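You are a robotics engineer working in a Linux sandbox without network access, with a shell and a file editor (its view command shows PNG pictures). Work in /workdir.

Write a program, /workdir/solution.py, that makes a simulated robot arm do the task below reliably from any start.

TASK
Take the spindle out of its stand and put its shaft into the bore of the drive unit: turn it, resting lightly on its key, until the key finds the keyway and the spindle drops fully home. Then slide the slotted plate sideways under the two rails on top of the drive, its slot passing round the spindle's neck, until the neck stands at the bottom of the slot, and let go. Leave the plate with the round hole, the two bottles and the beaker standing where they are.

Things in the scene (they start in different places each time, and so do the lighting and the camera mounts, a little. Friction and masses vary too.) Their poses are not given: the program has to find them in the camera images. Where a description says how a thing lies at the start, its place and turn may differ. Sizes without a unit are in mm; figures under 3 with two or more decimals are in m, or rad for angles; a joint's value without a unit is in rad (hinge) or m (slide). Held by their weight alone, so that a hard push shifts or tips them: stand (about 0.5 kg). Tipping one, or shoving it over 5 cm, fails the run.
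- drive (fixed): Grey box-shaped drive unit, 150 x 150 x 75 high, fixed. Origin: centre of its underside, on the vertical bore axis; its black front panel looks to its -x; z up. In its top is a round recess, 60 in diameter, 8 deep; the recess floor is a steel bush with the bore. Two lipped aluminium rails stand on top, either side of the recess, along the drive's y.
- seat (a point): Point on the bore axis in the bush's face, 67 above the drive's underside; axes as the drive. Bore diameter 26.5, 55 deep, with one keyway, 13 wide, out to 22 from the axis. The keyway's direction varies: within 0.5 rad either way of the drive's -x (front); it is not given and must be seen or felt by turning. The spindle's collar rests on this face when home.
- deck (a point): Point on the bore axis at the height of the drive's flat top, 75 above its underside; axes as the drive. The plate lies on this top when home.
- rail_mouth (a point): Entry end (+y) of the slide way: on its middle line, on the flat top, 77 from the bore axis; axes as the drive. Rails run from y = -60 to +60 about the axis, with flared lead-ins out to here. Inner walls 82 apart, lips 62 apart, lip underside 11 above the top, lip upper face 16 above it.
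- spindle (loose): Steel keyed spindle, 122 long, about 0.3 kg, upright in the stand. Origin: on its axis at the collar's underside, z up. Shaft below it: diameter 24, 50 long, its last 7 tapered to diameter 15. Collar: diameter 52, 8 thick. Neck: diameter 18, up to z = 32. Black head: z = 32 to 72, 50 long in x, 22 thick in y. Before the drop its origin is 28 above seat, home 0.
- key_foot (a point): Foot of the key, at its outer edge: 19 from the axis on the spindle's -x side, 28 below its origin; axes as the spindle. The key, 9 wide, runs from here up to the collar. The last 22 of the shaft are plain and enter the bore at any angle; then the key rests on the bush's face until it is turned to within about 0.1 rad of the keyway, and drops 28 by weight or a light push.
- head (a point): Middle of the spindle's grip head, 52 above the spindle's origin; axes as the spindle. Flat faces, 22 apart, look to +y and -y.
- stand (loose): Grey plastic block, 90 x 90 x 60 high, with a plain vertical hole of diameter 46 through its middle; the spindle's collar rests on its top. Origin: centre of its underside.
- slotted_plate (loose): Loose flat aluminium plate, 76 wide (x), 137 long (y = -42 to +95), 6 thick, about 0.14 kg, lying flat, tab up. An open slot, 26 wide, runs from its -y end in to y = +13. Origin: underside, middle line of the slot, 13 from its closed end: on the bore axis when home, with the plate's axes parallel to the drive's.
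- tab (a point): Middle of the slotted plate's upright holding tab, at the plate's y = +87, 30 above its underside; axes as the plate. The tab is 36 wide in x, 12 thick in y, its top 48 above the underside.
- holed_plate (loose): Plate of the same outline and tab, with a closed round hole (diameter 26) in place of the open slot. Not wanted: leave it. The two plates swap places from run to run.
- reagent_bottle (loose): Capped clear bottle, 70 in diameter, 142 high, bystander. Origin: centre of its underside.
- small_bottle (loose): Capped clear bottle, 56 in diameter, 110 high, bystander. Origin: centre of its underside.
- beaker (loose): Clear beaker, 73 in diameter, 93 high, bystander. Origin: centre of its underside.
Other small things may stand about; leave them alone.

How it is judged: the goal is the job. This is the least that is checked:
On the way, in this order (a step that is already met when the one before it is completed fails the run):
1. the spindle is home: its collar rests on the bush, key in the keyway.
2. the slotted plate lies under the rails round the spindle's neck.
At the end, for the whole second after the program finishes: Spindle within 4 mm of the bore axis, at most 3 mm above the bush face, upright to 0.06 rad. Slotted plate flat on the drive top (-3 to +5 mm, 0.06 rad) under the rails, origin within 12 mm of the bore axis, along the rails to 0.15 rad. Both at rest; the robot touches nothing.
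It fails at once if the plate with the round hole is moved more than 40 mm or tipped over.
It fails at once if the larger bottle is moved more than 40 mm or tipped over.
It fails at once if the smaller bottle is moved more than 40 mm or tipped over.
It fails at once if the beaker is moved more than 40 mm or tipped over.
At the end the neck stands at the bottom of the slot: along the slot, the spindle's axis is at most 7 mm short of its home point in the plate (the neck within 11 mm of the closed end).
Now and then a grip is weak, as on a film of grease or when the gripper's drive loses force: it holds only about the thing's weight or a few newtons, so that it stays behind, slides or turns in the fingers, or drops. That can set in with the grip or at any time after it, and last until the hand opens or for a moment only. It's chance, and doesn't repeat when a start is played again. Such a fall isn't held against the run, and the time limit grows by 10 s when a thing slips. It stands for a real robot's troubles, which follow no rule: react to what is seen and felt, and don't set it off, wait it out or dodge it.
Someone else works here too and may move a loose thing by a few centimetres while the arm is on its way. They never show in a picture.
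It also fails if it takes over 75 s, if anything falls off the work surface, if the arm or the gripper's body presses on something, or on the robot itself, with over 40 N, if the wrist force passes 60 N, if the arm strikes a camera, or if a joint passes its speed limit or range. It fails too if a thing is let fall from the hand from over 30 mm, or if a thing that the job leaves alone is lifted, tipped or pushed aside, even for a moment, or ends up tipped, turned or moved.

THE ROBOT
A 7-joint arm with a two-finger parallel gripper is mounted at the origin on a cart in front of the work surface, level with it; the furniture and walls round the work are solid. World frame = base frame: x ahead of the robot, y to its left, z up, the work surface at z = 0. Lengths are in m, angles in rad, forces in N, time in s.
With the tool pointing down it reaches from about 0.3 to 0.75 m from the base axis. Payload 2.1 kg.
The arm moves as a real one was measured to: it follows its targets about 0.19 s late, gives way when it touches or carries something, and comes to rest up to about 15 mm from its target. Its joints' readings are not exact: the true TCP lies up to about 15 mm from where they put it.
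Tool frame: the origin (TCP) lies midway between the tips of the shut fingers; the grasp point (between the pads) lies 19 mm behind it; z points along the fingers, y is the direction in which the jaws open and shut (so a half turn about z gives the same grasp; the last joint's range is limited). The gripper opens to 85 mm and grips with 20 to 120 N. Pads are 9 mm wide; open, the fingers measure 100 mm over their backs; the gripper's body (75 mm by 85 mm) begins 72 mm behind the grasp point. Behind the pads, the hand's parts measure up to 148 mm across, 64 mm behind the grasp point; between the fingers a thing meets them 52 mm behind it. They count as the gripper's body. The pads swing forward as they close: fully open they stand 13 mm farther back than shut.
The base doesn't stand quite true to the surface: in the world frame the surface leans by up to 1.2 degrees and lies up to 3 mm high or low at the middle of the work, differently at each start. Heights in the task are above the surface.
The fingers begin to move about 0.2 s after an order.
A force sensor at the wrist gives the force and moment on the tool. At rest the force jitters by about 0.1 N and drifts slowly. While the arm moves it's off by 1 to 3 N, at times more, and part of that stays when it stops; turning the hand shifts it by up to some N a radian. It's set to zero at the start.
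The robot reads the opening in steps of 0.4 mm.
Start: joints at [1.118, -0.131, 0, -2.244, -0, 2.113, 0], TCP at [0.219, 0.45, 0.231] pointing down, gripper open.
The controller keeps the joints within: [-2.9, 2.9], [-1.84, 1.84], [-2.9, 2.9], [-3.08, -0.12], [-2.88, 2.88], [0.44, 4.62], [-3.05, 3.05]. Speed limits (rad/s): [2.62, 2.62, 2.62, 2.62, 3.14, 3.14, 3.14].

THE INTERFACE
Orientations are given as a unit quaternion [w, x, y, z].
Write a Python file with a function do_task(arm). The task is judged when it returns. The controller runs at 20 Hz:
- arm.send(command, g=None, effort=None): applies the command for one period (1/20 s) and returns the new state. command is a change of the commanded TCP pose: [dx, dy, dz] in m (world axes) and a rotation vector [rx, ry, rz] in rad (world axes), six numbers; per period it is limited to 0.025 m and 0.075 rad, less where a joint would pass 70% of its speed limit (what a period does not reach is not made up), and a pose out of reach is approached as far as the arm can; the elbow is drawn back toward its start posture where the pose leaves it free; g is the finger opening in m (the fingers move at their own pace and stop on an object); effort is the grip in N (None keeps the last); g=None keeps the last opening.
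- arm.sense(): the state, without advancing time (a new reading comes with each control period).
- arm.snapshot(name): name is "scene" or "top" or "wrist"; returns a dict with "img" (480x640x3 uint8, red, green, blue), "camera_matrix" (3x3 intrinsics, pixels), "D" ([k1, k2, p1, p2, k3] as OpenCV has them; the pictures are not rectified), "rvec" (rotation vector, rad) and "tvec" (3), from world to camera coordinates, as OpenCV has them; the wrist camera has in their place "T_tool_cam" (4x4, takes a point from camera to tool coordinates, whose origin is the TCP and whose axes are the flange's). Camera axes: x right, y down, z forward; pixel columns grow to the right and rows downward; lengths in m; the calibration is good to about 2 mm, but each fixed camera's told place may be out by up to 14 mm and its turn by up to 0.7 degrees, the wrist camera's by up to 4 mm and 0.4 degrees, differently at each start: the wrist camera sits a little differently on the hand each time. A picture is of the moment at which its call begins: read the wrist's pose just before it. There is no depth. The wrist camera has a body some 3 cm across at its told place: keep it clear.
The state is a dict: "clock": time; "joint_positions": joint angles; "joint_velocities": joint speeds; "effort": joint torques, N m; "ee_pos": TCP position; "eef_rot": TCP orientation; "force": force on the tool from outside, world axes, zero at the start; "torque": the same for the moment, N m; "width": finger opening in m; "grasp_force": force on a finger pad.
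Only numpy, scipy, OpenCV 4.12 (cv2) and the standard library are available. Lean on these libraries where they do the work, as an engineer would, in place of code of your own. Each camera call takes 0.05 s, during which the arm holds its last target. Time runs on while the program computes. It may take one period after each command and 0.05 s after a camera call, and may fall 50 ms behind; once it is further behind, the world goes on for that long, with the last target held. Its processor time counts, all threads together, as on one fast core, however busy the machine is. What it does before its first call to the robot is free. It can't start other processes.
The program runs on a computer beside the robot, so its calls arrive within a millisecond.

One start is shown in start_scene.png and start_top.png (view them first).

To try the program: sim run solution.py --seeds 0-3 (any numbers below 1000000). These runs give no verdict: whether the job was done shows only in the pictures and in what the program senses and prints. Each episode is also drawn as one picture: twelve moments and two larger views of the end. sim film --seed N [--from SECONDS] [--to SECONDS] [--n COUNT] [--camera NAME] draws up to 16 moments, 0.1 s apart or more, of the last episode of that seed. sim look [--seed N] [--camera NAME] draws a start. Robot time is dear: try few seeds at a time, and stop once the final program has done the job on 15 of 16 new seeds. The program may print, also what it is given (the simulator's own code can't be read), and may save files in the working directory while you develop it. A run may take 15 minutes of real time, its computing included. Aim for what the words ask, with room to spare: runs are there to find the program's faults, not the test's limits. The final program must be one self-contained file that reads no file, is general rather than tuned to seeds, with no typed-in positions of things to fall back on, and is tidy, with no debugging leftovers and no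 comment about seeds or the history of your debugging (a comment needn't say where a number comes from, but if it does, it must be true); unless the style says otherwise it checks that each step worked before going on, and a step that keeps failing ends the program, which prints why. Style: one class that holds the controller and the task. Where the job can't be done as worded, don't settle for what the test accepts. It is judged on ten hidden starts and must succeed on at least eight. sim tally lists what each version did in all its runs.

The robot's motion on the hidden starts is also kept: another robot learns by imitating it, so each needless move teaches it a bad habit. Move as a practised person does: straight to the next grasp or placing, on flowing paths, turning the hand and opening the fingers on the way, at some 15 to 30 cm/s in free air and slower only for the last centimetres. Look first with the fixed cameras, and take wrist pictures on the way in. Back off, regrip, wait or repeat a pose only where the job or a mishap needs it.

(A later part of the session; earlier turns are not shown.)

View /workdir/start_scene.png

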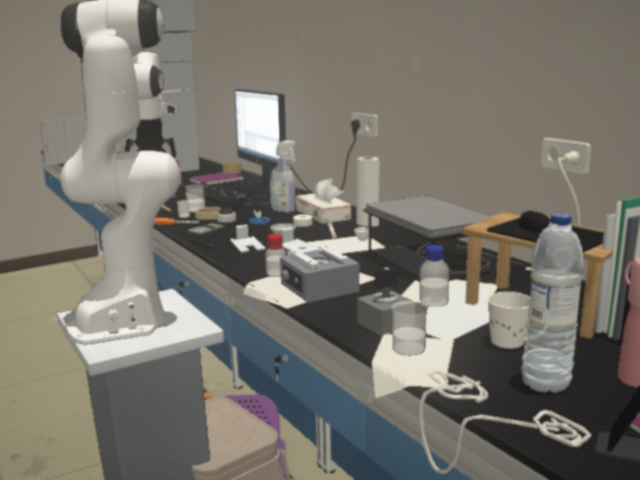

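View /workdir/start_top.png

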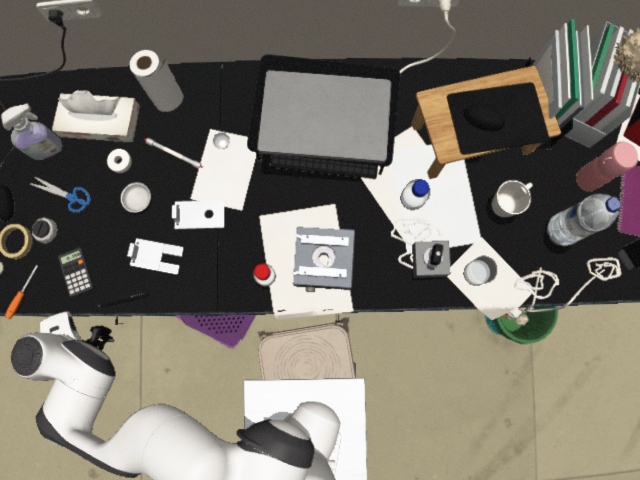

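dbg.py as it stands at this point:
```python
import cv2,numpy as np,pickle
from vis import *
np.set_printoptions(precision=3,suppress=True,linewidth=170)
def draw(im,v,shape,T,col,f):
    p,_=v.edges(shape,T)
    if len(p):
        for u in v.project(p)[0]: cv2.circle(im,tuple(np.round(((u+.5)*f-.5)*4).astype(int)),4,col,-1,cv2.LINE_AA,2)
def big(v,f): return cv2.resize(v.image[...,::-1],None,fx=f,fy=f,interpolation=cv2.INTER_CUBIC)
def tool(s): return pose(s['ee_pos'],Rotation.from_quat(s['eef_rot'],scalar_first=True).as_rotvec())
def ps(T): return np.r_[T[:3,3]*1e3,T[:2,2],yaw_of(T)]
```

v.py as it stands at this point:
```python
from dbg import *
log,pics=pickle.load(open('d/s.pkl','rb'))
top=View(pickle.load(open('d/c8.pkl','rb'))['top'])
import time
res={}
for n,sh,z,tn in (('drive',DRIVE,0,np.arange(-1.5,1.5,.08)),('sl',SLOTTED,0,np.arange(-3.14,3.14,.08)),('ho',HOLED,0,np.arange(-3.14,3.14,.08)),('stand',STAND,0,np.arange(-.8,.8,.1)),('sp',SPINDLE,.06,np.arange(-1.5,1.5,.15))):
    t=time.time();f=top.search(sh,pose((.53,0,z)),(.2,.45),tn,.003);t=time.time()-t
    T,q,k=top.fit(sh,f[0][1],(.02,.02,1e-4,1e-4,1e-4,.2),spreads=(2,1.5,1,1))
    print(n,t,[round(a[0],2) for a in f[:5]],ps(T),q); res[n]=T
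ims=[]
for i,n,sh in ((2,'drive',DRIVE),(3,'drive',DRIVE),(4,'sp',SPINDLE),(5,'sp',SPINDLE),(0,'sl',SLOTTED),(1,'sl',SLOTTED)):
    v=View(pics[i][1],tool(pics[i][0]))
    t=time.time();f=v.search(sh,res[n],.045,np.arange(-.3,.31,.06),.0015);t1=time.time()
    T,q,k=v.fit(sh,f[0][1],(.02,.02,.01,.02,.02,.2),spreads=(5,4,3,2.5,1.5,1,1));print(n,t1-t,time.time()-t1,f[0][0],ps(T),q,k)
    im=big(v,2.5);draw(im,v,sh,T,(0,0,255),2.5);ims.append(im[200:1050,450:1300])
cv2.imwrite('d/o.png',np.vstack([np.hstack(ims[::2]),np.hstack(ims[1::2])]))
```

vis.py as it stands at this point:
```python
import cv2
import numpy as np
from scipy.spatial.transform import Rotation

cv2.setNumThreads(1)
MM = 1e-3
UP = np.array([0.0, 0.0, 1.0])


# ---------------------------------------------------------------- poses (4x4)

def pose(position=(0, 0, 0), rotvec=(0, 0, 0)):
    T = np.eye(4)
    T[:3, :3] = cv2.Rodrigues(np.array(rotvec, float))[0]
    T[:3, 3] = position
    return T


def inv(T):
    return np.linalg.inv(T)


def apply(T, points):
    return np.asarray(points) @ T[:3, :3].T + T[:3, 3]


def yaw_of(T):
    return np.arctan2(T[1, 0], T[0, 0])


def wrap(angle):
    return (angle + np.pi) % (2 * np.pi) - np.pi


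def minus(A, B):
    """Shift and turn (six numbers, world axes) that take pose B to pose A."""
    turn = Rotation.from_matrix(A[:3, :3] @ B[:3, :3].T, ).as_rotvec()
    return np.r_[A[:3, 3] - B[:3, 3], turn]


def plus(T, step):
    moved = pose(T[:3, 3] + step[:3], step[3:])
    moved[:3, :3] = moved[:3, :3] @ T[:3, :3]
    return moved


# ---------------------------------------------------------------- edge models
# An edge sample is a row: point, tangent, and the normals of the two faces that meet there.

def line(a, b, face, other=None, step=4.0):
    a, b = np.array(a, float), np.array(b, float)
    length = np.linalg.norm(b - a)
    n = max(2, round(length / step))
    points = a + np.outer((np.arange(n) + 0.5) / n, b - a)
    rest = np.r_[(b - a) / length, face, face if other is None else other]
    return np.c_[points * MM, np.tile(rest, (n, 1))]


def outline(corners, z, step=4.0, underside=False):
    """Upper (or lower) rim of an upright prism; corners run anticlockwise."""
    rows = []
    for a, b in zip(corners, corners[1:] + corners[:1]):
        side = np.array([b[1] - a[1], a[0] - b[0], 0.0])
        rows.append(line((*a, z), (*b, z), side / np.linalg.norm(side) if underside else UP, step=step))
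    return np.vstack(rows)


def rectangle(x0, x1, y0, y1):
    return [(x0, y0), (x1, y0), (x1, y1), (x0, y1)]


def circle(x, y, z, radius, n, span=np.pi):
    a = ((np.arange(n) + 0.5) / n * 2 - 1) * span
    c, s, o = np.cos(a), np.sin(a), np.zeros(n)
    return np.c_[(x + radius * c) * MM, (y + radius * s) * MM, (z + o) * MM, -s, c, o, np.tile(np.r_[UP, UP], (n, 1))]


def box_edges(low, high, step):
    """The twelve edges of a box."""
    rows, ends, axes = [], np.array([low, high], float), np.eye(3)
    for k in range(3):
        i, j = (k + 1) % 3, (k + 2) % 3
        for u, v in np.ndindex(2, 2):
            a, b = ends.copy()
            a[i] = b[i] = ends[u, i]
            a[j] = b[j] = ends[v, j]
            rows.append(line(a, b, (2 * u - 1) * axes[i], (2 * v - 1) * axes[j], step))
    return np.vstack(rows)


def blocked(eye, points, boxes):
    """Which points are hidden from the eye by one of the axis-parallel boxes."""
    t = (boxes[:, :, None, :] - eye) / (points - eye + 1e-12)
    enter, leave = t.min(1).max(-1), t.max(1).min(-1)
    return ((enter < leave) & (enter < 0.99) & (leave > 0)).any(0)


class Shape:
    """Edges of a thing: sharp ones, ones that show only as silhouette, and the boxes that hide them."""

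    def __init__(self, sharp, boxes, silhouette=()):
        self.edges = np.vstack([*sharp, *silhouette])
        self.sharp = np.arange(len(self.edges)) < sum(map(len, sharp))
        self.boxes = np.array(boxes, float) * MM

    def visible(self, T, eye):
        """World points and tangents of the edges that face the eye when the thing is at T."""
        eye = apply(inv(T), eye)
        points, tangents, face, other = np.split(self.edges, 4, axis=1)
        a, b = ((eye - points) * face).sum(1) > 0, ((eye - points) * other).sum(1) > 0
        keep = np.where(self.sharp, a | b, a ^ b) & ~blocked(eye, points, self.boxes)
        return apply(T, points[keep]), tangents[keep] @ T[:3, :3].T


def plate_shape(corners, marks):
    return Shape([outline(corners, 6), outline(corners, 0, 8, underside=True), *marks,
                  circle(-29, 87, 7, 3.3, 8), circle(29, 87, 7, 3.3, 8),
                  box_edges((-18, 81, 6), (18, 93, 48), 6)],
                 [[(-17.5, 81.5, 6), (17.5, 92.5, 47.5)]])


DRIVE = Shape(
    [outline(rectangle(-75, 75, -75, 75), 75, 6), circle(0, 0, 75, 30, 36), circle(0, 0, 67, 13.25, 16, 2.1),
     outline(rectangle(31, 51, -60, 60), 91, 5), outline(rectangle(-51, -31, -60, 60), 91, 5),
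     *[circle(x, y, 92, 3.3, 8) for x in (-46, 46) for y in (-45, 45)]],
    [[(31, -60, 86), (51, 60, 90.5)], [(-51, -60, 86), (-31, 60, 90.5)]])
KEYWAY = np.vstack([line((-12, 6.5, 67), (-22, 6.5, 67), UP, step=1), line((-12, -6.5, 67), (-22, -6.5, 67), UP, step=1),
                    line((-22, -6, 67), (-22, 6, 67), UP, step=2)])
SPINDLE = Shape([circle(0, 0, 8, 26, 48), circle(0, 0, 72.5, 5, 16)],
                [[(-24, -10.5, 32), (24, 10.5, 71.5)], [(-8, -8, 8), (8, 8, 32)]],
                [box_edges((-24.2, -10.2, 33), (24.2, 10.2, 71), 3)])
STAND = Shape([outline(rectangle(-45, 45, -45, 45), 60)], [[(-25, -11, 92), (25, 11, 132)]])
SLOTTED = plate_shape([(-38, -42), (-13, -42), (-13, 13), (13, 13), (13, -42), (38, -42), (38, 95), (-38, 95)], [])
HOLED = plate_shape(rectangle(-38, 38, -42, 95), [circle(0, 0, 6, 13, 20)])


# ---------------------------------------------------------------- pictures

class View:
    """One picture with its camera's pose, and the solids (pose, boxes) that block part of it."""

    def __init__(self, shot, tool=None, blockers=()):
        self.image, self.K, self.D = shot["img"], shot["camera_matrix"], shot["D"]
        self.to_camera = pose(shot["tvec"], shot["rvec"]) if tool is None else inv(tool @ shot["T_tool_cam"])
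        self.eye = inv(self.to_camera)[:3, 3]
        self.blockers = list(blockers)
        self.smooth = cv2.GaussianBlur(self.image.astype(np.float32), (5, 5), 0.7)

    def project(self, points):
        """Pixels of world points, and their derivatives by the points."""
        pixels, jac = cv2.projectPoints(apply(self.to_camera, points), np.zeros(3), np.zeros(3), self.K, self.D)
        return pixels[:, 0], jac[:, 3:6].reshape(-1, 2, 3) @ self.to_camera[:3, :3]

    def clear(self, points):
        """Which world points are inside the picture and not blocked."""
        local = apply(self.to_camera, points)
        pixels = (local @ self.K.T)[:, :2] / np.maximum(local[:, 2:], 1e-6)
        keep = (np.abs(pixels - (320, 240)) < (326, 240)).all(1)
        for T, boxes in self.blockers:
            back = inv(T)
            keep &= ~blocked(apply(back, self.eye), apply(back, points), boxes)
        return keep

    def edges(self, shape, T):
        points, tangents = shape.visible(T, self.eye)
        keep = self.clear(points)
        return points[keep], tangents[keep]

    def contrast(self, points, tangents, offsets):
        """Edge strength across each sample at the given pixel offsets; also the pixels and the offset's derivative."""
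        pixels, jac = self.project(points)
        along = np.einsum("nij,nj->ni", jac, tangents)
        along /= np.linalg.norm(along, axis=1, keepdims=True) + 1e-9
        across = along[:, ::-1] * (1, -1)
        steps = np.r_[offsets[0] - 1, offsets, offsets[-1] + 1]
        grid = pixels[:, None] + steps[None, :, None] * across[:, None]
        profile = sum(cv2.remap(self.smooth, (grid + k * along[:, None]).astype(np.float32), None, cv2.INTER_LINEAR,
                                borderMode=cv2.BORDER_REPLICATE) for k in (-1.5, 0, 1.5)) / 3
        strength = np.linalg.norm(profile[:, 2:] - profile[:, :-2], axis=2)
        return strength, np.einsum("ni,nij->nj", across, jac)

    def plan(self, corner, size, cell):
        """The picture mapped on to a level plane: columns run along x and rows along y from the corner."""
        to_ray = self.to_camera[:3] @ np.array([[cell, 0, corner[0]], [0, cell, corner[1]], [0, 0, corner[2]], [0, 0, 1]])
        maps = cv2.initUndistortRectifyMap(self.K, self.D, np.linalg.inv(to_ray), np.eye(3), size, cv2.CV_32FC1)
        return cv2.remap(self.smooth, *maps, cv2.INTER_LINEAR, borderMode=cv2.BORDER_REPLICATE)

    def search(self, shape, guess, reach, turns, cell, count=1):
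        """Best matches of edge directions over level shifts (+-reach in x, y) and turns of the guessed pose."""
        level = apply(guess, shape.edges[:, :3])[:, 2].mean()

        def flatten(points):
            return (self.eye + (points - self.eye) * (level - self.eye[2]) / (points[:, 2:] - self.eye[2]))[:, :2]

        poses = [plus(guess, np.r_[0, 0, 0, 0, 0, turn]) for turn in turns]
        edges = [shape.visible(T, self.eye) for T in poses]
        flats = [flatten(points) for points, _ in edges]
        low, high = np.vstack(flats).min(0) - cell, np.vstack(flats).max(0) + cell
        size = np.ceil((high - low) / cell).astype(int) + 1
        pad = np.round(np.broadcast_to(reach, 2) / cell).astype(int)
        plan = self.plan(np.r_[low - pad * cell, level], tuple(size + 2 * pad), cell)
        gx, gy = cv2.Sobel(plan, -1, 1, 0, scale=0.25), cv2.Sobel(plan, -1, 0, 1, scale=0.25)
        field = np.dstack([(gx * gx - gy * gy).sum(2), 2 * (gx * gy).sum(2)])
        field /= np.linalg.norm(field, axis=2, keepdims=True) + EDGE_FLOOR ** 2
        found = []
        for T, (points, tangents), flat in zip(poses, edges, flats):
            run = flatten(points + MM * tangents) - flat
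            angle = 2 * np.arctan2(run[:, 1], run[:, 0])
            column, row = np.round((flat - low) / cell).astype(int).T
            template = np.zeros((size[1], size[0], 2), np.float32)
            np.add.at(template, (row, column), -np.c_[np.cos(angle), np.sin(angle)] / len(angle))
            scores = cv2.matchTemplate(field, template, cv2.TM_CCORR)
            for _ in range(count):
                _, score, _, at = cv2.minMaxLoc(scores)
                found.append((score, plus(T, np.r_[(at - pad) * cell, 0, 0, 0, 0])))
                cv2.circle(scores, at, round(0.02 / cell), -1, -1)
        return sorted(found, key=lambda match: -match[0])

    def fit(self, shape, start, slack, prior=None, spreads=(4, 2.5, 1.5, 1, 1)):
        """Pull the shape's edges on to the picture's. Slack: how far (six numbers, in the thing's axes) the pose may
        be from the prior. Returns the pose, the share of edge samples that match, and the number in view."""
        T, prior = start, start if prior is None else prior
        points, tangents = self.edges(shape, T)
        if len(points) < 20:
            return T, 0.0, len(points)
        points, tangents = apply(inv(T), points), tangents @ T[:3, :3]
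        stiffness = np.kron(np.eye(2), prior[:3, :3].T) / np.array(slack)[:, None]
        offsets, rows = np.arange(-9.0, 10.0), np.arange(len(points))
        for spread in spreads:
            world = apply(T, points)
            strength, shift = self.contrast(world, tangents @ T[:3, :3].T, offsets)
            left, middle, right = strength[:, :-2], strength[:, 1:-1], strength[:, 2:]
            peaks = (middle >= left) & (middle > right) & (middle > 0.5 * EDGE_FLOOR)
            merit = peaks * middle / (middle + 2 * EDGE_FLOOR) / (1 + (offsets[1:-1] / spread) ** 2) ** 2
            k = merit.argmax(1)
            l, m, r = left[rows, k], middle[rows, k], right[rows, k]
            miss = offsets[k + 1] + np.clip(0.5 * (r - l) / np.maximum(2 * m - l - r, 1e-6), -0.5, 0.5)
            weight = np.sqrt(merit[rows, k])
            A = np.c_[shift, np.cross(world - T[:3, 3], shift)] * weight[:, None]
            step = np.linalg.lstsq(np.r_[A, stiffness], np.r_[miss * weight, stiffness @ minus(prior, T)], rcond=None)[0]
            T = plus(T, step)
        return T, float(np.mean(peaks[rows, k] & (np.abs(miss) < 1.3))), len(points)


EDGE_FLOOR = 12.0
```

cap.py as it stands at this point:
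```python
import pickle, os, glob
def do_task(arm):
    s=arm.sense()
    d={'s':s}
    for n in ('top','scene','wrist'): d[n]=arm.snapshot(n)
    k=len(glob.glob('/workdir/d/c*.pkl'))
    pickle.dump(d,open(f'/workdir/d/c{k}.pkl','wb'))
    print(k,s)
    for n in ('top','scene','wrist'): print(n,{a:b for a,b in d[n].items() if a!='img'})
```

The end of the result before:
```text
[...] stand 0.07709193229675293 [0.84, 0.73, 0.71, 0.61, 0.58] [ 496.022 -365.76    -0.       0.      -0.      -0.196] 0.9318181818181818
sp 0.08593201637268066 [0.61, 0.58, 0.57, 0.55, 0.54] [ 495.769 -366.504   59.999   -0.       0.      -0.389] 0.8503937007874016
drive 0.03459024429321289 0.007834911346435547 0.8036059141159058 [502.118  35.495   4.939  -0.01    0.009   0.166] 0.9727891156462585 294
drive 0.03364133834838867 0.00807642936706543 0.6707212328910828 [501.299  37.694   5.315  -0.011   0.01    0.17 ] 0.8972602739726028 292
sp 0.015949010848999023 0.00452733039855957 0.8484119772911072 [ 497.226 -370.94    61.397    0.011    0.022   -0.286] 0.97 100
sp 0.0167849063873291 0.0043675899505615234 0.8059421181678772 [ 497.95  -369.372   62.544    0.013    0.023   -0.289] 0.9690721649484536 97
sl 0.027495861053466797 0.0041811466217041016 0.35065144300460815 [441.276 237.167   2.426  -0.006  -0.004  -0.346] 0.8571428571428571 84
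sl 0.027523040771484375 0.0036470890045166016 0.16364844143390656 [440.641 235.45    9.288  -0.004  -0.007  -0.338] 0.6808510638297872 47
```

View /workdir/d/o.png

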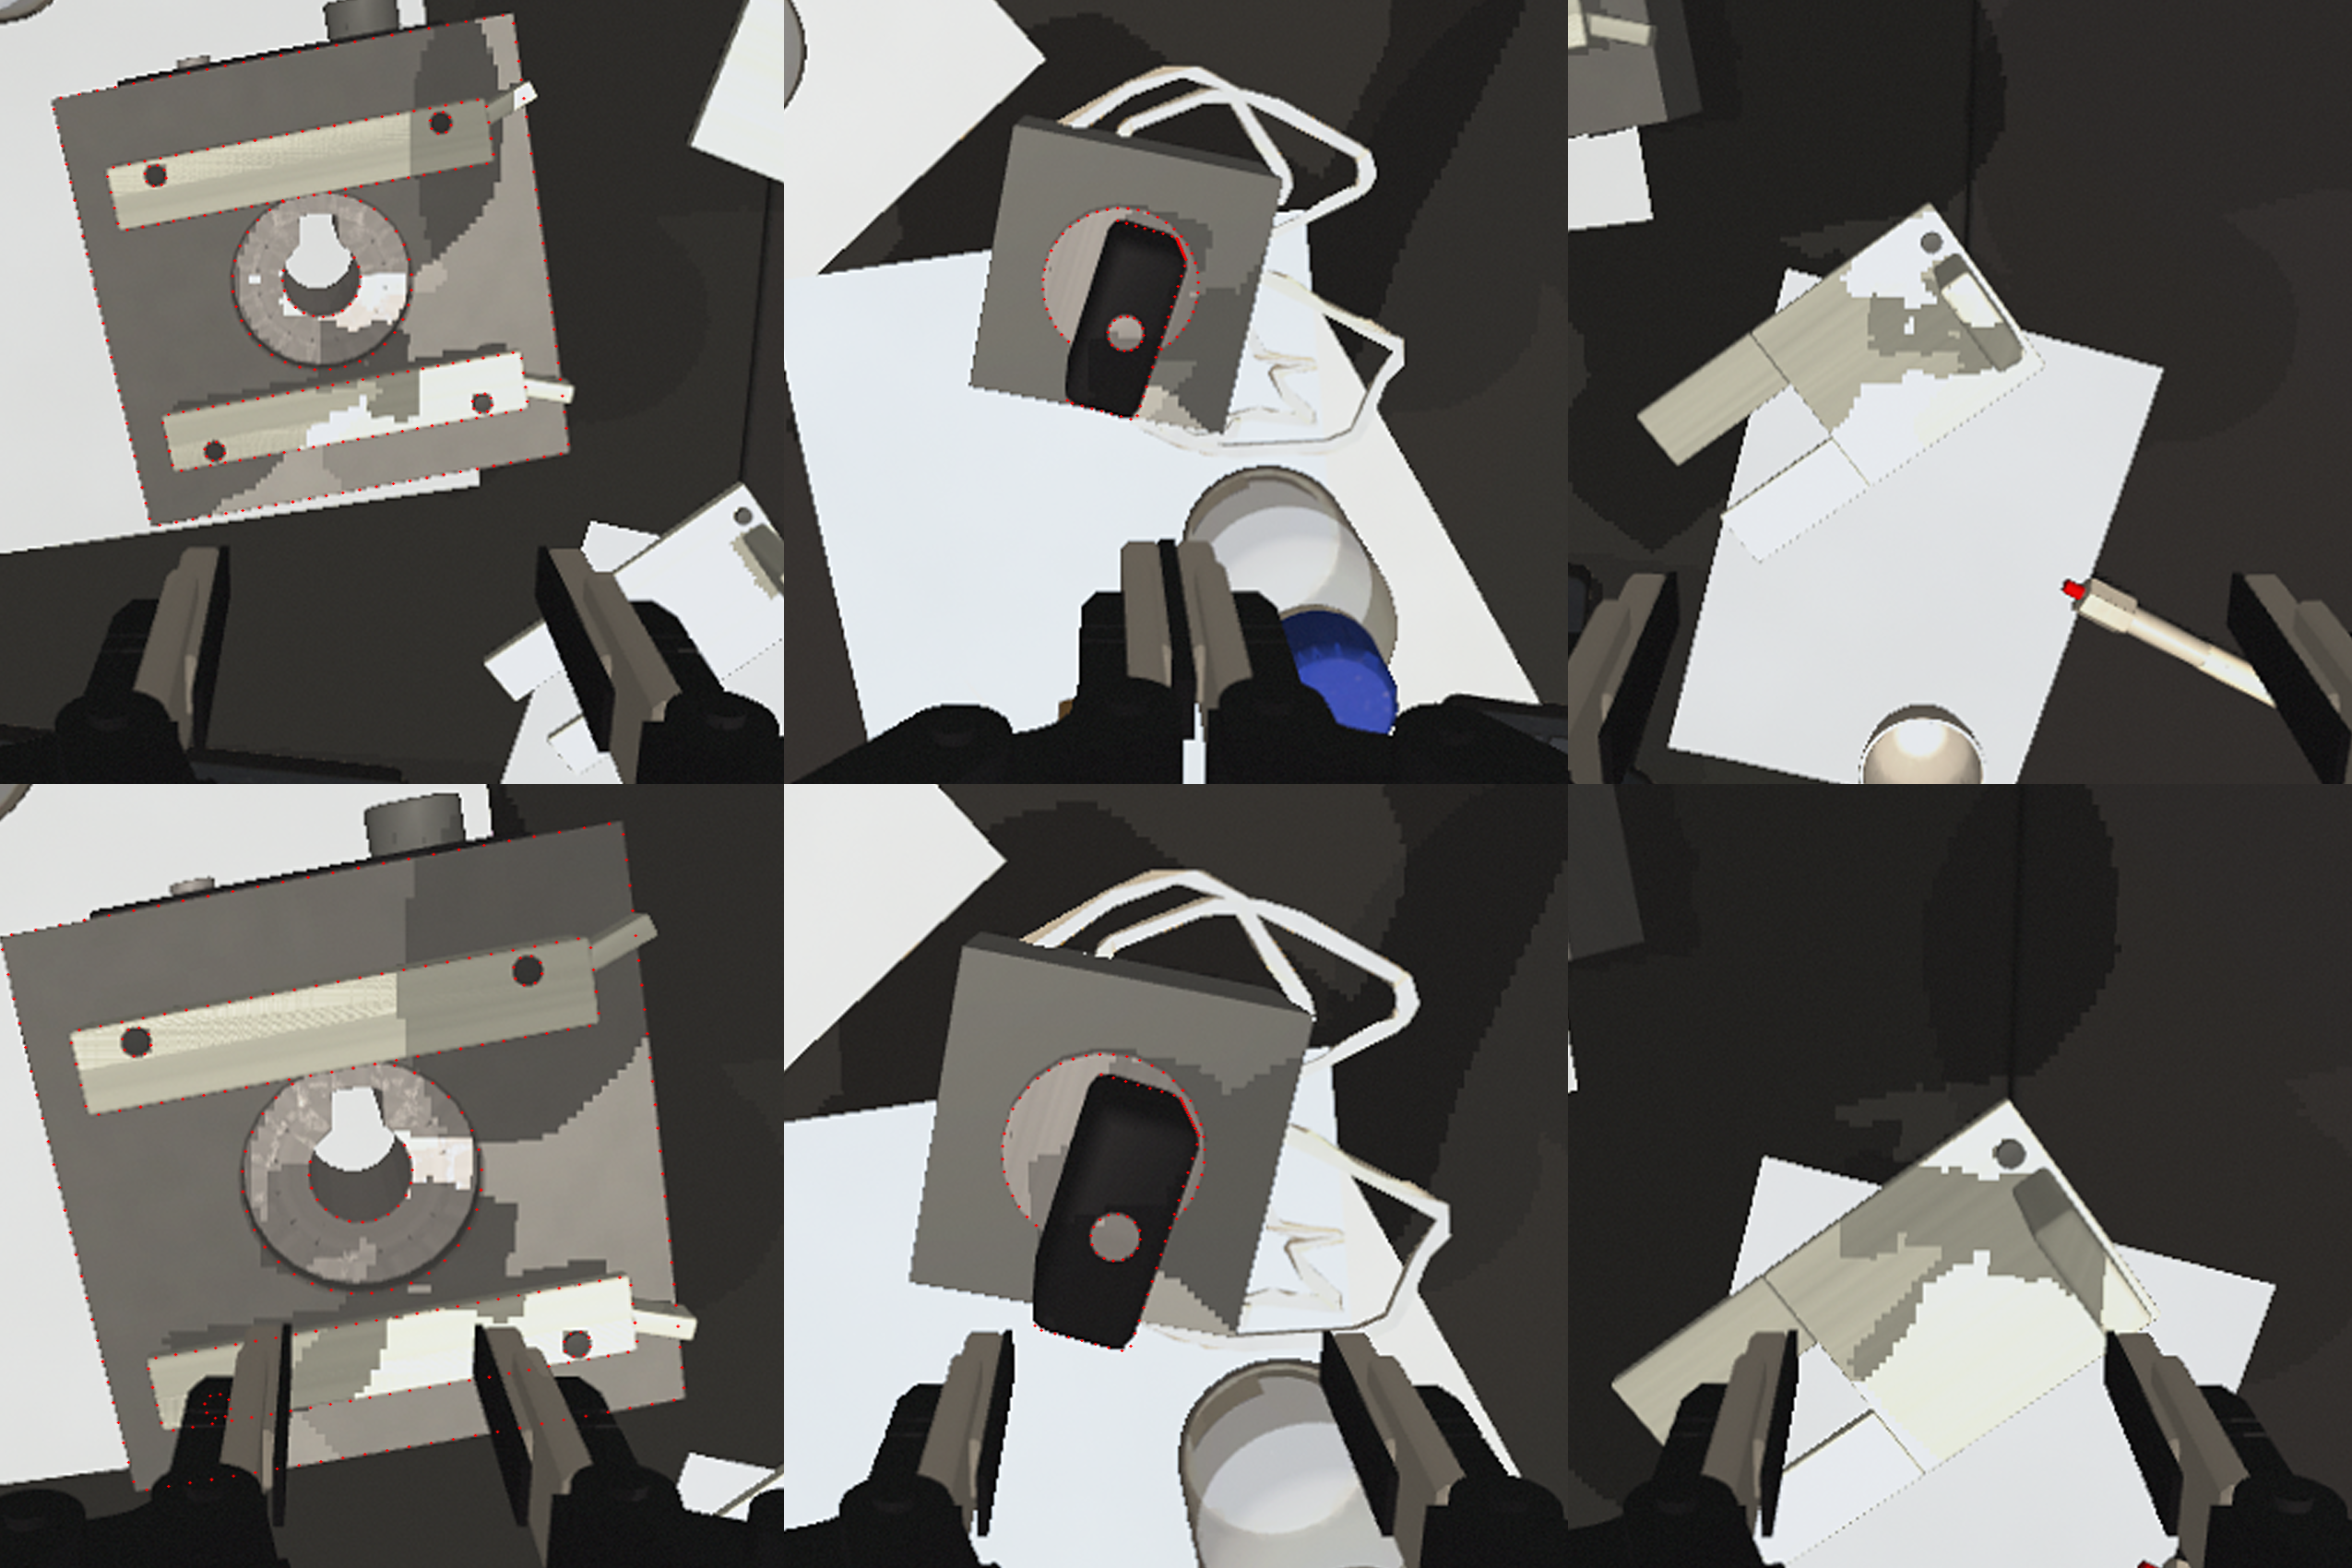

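```bash
cd /workdir; sim run cap.py --seeds 12-29 | grep -c "^seed"
python3 - <<'E'
s=open('vis.py').read()
s=s.replace("(38, 95), (-38, 95)], [])","(38, 95), (-38, 95)],\n                      [line((-38, 13, 6), (38, 13, 6), UP, step=8)])")
s+='''
FLAT = (0.02, 0.02, 1e-4, 1e-4, 1e-4, 0.2)
BENCH, BENCH_REACH = np.array([0.54, 0.0]), np.array([0.21, 0.48])
def candidates(top, shape, height, turns, cell, keep):
    ranked = []
    for score, T in top.search(shape, pose((*BENCH, height)), BENCH_REACH, turns, cell, count=3):
        if all(np.linalg.norm(minus(T, other) * (1, 1, 1, 0, 0, 0.06)) > 0.025 for _, other in ranked):
            ranked.append((score, T))
            if len(ranked) == keep:
                break
    fits = [top.fit(shape, T, FLAT, spreads=(2, 1.5, 1, 1)) for _, T in ranked]
    return sorted([(top.agreement(shape, T), T) for T, _, _ in fits], key=lambda match: -match[0])
'''
s=s.replace('''    def fit(self''','''    def agreement(self, shape, T):
        """0 to 1: how well the picture's edges lie on the shape's and run their way."""
        points, tangents = self.edges(shape, T)
        if len(points) < 20:
            return 0.0
        across = self.contrast(points, tangents, np.arange(-0.0, 1.0))[0].max(1)
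        along = self.contrast(points, np.cross(tangents, points - self.eye), np.arange(-0.0, 1.0))[0].max(1)
        return float(np.mean(across ** 2 / (across ** 2 + 9 * along ** 2 + (0.7*EDGE_FLOOR) ** 2)))

    def fit(self''')
open('vis.py','w').write(s)
E
cat > v.py <<'E'
from dbg import *
import time
ims=[]
for k in range(30):
    top=View(pickle.load(open(f'd/c{k}.pkl','rb'))['top']);t=time.time()
    dr=candidates(top,DRIVE,0,np.arange(-1.5,1.5,.1),.004,2)
    st=candidates(top,STAND,0,np.arange(-.8,.8,.13),.004,4)
    sp=[]
    for q,T in st:
        f=top.search(SPINDLE,pose((*T[:2,3],.06)),.012,np.arange(-1.5,1.6,.15),.002)
        S=top.fit(SPINDLE,f[0][1],FLAT,spreads=(2,1.5,1,1))[0]
        sp.append((q+top.agreement(SPINDLE,S),S))
    sp.sort(key=lambda m:-m[0])
    sl=candidates(top,SLOTTED,0,np.arange(-3.14,3.14,.11),.004,12)
    ho=candidates(top,HOLED,0,np.arange(-3.14,3.14,.11),.004,6)
    mid=lambda T:apply(T,(0,.026,0))
    far=lambda T:np.linalg.norm(mid(T)-dr[0][1][:3,3])>.1
    pairs=sorted([(a+b,a,b,A,B) for a,A in sl for b,B in ho if np.linalg.norm(mid(A)-mid(B))>.07 and far(A) and far(B)],key=lambda m:-m[0])
    A,B=pairs[0][3:]
    alt=[p[0] for p in pairs if p[3] is not A][:1]
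    print(k,round(time.time()-t,2),np.array([dr[0][0],dr[1][0]]),np.array([sp[0][0],sp[1][0]]),np.array([*pairs[0][:3],*alt]),*[ps(T)[[0,1,5]].round(2) for T in (dr[0][1],sp[0][1],A)])
    im=big(top,1.6)
    for sh,T,c in((DRIVE,dr[0][1],(0,255,0)),(SPINDLE,sp[0][1],(0,255,255)),(SLOTTED,A,(0,0,255)),(HOLED,B,(255,0,0))): draw(im,top,sh,T,c,1.6)
    ims.append(im[270:510,180:780])
cv2.imwrite('d/o.png',np.vstack([np.hstack(ims[i:i+3]) for i in range(0,30,3)]))
E
python3 v.py
```

View /workdir/d/o.png

```text
18
0 0.73 [0.681 0.456] [1.385 0.74 ] [1.538 0.744 0.794 1.32 ] [479.68  52.08  -0.3 ] [ 495.37 -318.85   -0.82] [465.98 273.82  -0.07]
1 0.71 [0.719 0.353] [1.503 0.94 ] [1.36  0.73  0.63  1.222] [486.31 -60.13   0.05] [ 537.22 -364.51    0.75] [459.29 310.22  -0.02]
2 0.69 [0.761 0.464] [1.431 0.968] [1.483 0.709 0.774 1.306] [433.99 107.48   0.27] [ 401.85 -245.66    0.02] [517.76 387.91  -1.96]
3 0.69 [0.714 0.474] [1.463 0.863] [1.476 0.697 0.78  1.275] [602.5  -32.15  -0.25] [ 505.92 -334.28   -0.07] [564.24 231.66   3.07]
4 0.7 [0.653 0.445] [1.521 0.889] [1.474 0.697 0.777 1.259] [484.19  73.67  -0.27] [ 444.9  -377.72   -0.63] [597.14 339.87   2.94]
5 0.7 [0.719 0.371] [1.571 0.904] [1.28  0.727 0.553 1.163] [573.01 -32.84  -0.14] [ 386.89 -196.87    0.4 ] [460.43 254.34   2.81]
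6 0.72 [0.713 0.467] [1.545 0.958] [1.457 0.766 0.691 1.267] [584.42  49.31  -0.16] [ 523.12 -255.07   -0.32] [500.62 325.74   1.24]
7 0.71 [0.71 0.42] [1.551 0.881] [1.469 0.699 0.77  1.262] [553.23 -43.62  -0.07] [ 557.71 -249.15    0.44] [519.45 203.2   -1.83]
8 0.68 [0.722 0.468] [1.566 0.985] [1.286 0.511 0.775 1.131] [494.05  39.56   0.17] [ 495.76 -366.22   -0.38] [670.81 155.89   0.68]
9 0.69 [0.72  0.467] [1.516 1.019] [1.453 0.669 0.784 1.298] [538.23  33.44   0.16] [ 468.73 -363.36   -0.25] [647.79 319.54   0.77]
10 0.68 [0.727 0.462] [1.39  0.941] [1.405 0.718 0.688 1.234] [ 542.93 -129.22   -0.22] [ 408.29 -261.43    0.28] [449.12 365.95   2.01]
11 0.69 [0.72  0.471] [1.545 1.027] [1.278 0.726 0.553 1.18 ] [501.26  45.1   -0.28] [ 576.82 -253.08    0.36] [488.46 220.03  -1.3 ]
12 0.69 [0.763 0.477] [1.483 1.468] [1.474 0.696 0.778 1.323] [506.9   94.75   0.23] [ 540.97 -381.97   -0.66] [626.24 320.3    1.19]
13 0.69 [0.733 0.319] [1.481 0.942] [1.396 0.721 0.675 1.216] [536.03 136.75  -0.2 ] [ 558.15 -172.48    0.25] [479.36 346.76   0.05]
14 0.69 [0.72  0.298] [1.408 1.012] [1.508 0.739 0.769 1.282] [536.07  31.34  -0.27] [ 392.46 -261.49    0.6 ] [482.39 278.05  -2.25]
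15 0.68 [0.682 0.452] [1.45  0.889] [1.49  0.716 0.774 1.286] [516.83  55.35  -0.14] [ 512.15 -210.28    0.15] [520.   398.47   0.13]
16 0.69 [0.717 0.441] [1.433 0.992] [1.409 0.724 0.686 1.211] [457.8  -97.62  -0.08] [ 425.9  -310.07   -0.58] [399.18 295.4   -0.14]
17 0.7 [0.717 0.444] [1.488 0.95 ] [1.324 0.738 0.586 1.166] [466.11 -38.24  -0.26] [ 464.33 -369.44   -0.05] [418.68 316.86  -1.78]
18 0.68 [0.707 0.408] [1.393 0.906] [1.457 0.688 0.769 1.267] [522.62 -63.49  -0.09] [ 456.01 -260.63    0.48] [515.95 217.78  -2.11]
19 0.7 [0.726 0.453] [1.413 0.854] [1.394 0.771 0.623 1.254] [571.53  14.18  -0.25] [ 441.03 -276.37   -0.36] [580.01 352.26   1.03]
20 0.7 [0.738 0.303] [1.413 0.862] [1.453 0.694 0.759 1.243] [487.34 -30.77   0.02] [ 524.92 -430.64    0.68] [479.05 219.27  -1.38]
21 0.69 [0.734 0.477] [1.532 0.961] [1.485 0.72  0.765 1.272] [545.36 132.29  -0.25] [ 427.97 -317.14    0.22] [546.55 364.8   -1.64]
22 0.69 [0.717 0.472] [1.433 0.984] [1.383 0.595 0.788 1.199] [576.69 -42.52   0.09] [ 481.71 -257.72    0.65] [609.68 253.93   0.34]
23 0.67 [0.73  0.452] [1.404 0.905] [1.351 0.701 0.65  1.177] [576.92 -85.58  -0.24] [ 471.23 -242.86   -0.02] [488.64 310.82   2.06]
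24 0.68 [0.737 0.318] [1.292 0.996] [1.457 0.679 0.779 1.25 ] [475.09  45.11   0.01] [ 542.8  -267.32   -0.19] [565.29 241.78  -2.88]
25 0.69 [0.709 0.267] [1.504 1.493] [1.461 0.707 0.754 1.283] [ 548.31 -126.84   -0.07] [ 492.28 -342.11    0.68] [556.16 304.23   2.79]
26 0.69 [0.737 0.448] [1.492 1.013] [1.391 0.723 0.668 1.206] [525.2   71.54   0.12] [ 409.97 -254.01    0.01] [452.43 313.02   0.23]
27 0.68 [0.726 0.313] [1.544 0.923] [1.341 0.721 0.62  1.195] [618.03  72.39  -0.1 ] [ 540.29 -171.23   -0.1 ] [408.3  316.19  -1.23]
28 0.69 [0.729 0.328] [1.479 0.916] [1.514 0.731 0.783 1.305] [538.82  -9.41  -0.27] [ 483.24 -345.34    0.14] [503.06 356.27  -0.93]
29 0.69 [0.756 0.471] [1.46  0.819] [1.408 0.719 0.689 1.227] [597.41 -71.34  -0.13] [ 520.82 -312.26   -0.24] [503.97 261.37   0.17]
```

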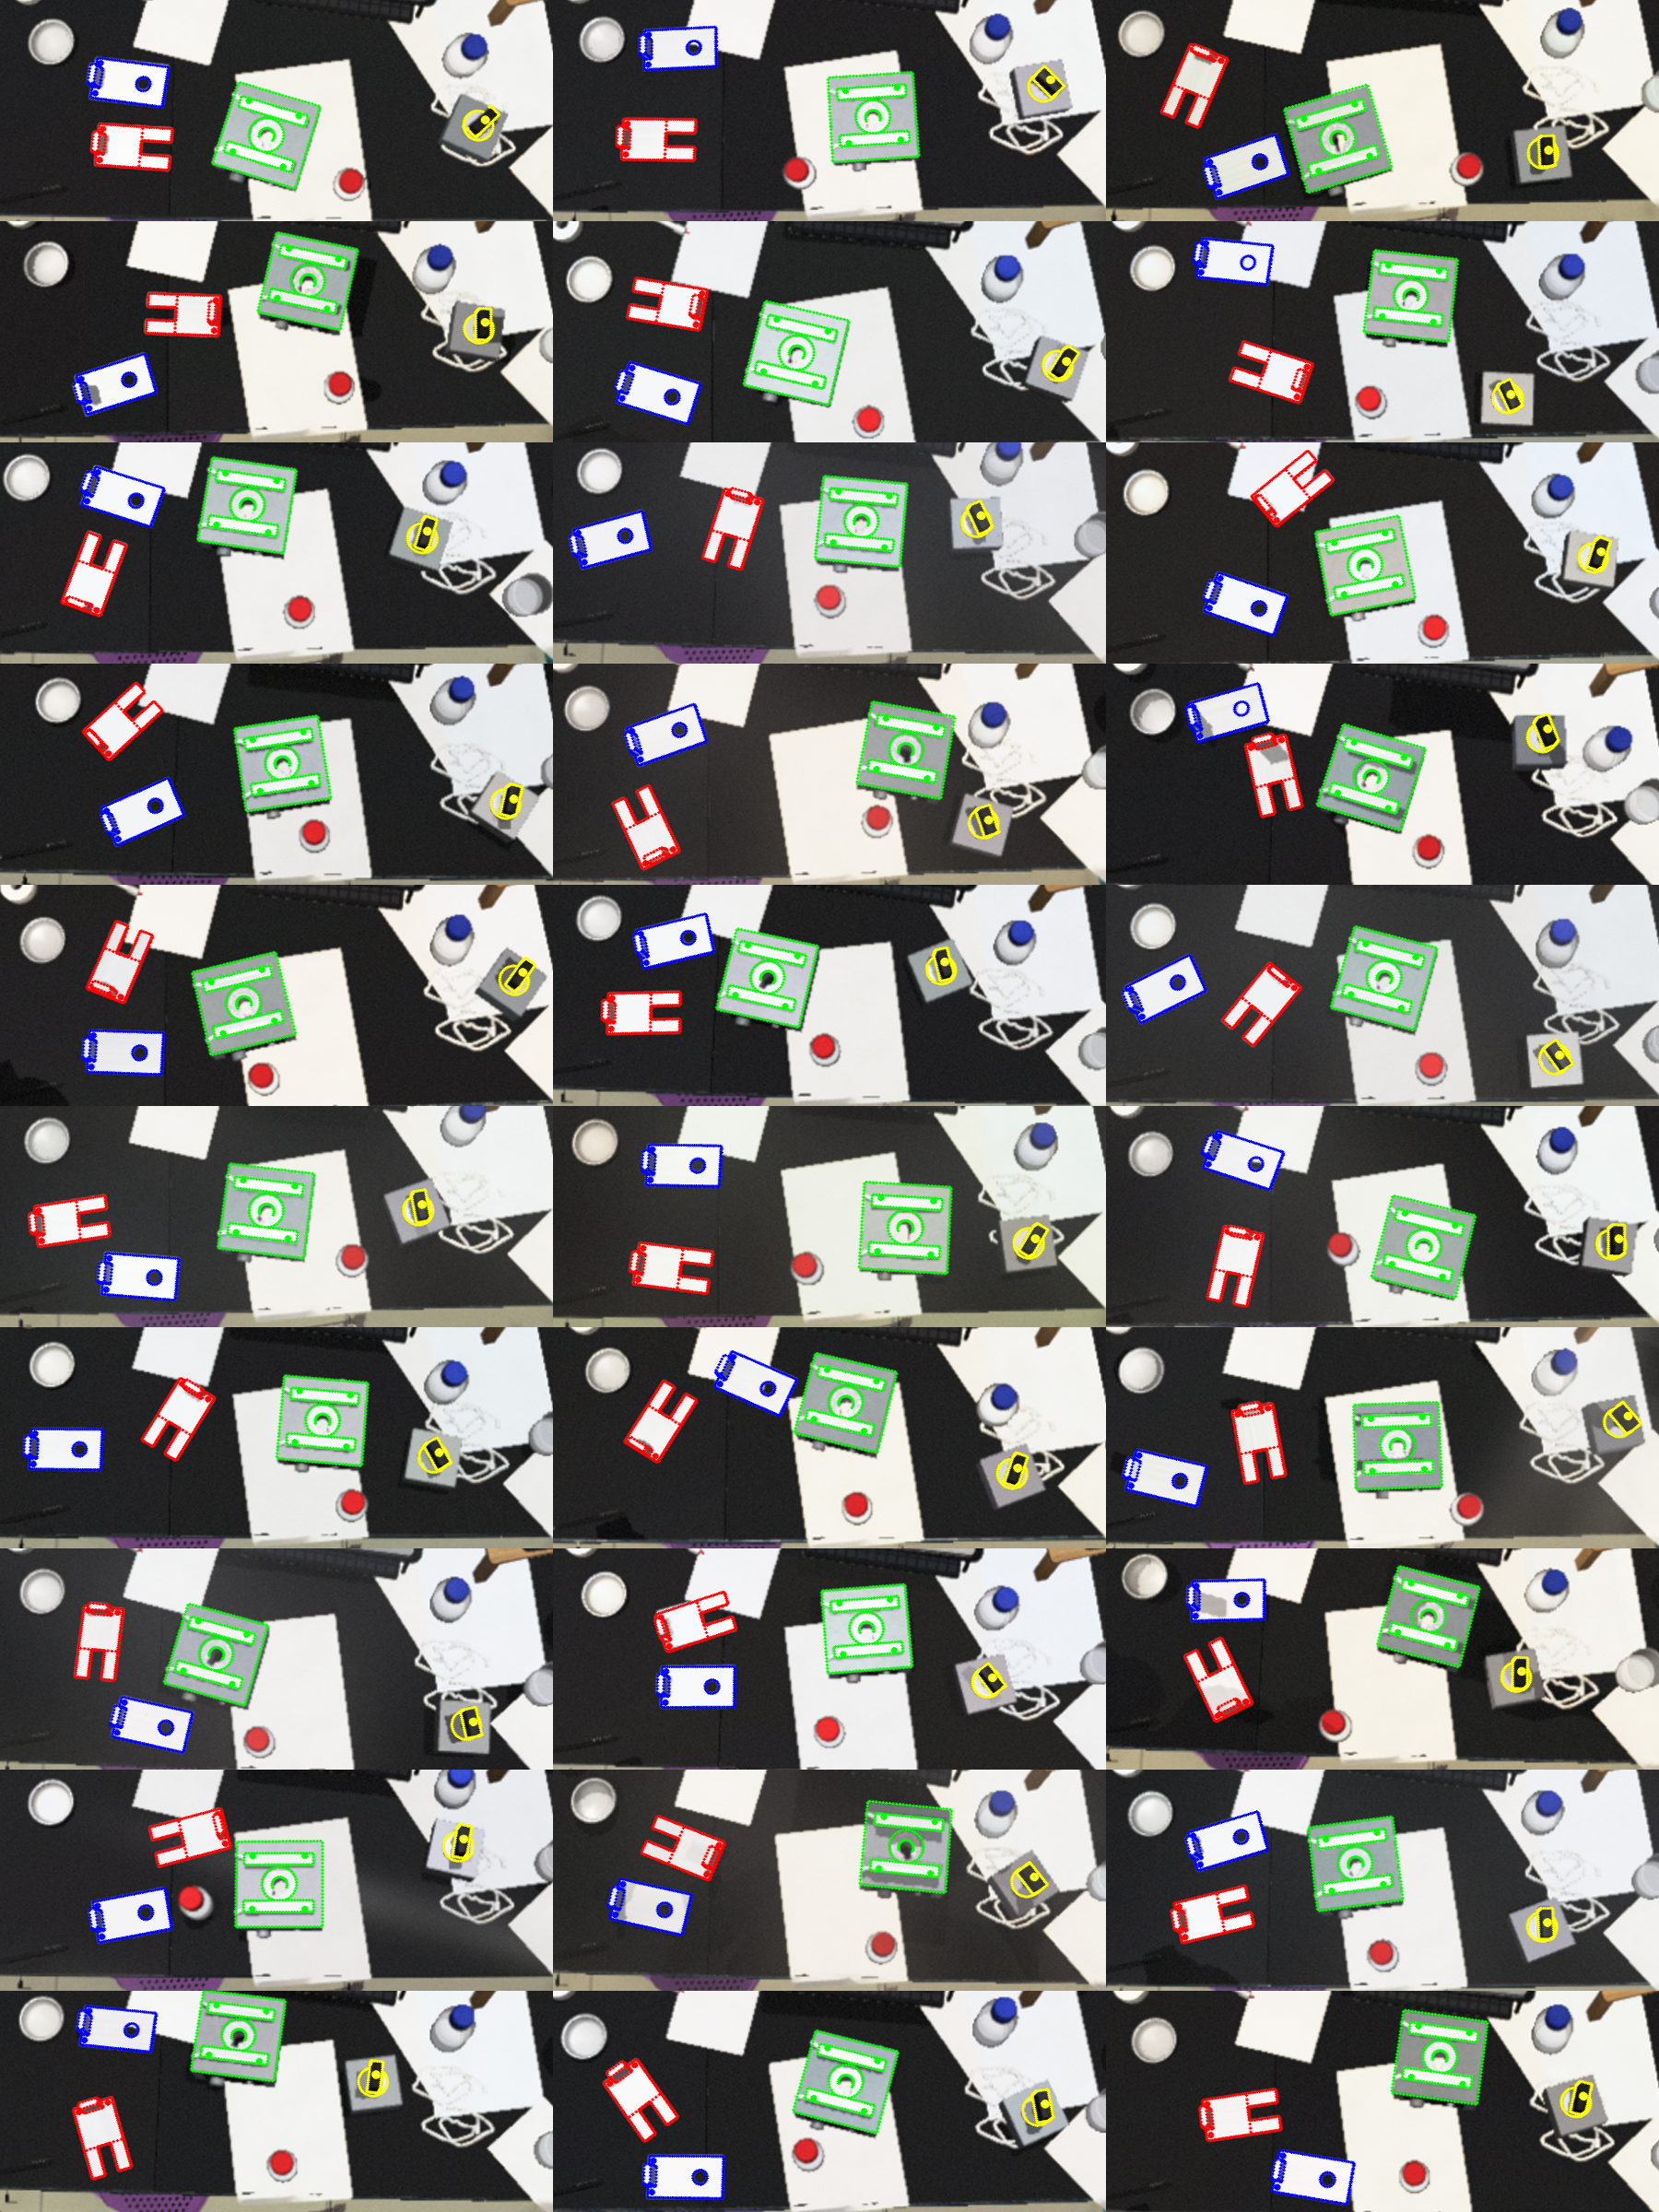

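```bash
cd /workdir; cat > v2.py <<'E'
from dbg import *
for k in range(30):
    top=View(pickle.load(open(f'd/c{k}.pkl','rb'))['top'])
    D=candidates(top,DRIVE,0,np.arange(-1.5,1.5,.1),.004,2)[0][1]
    out=[]
    for ch,h in((0,.11),(2,.142)):
        c=np.r_[BENCH-BENCH_REACH,h];pl=top.plan(c,tuple((2*BENCH_REACH/.002).astype(int)),.002)
        m=(pl[...,ch]>2*np.delete(pl,ch,2).max(2)+10).astype('u1')
        n,_,st,ce=cv2.connectedComponentsWithStats(m);i=1+st[1:,4].argmax()
        p=c+np.r_[ce[i]*.002,0];out+=[(apply(inv(D),p)[:2]*1e3).round(),round(2*np.sqrt(st[i,4]/np.pi),1),n-1]
    print(k,*out)
E
python3 v2.py
```

```bash
cd /workdir; python3 -c "
import pickle,cv2,numpy as np
cv2.imwrite('d/o.png',np.hstack([cv2.resize(pickle.load(open(f'd/c{k}.pkl','rb'))['scene']['img'][170:350,220:500,::-1],None,fx=3.4,fy=3.4,interpolation=cv2.INTER_CUBIC) for k in (17,24)]))"
```

View /workdir/d/o.png

```text
0 [ -38. -163.] 18.8 1 [ 237. -298.] 18.8 1
1 [-88. 137.] 19.4 1 [ 131. -223.] 19.3 1
2 [-111. -200.] 19.3 1 [  71. -430.] 18.4 1
3 [-173.  -96.] 18.8 1 [  74. -218.] 19.1 1
4 [ -85. -148.] 18.8 1 [ 212. -315.] 19.0 1
5 [-193.   48.] 19.1 1 [  67. -270.] 19.0 1
6 [-170. -119.] 18.9 1 [  90. -341.] 19.3 1
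7 [-144.   42.] 18.3 1 [ 144. -243.] 16.3 1
8 [-135.  -96.] 19.2 1 [  55. -355.] 19.1 1
9 [-133.  -36.] 18.9 1 [  68. -325.] 19.4 1
10 [-131.   26.] 17.9 1 [  75. -136.] 17.8 1
11 [ -93. -130.] 18.8 1 [ 171. -385.] 19.2 1
12 [-134.   -2.] 18.9 1 [  25. -384.] 19.1 1
13 [-102. -127.] 18.9 1 [ 159. -417.] 19.2 1
14 [-129. -121.] 18.3 1 [ 143. -276.] 16.0 1
15 [ -66. -160.] 18.2 1 [ 215. -328.] 7.1 1
Traceback (most recent call last):
  File "/workdir/v2.py", line 9, in <module>
    n,_,st,ce=cv2.connectedComponentsWithStats(m);i=1+st[1:,4].argmax()
                                                      ~~~~~~~~~~~~~~~^^
ValueError: attempt to get argmax of an empty sequence
```

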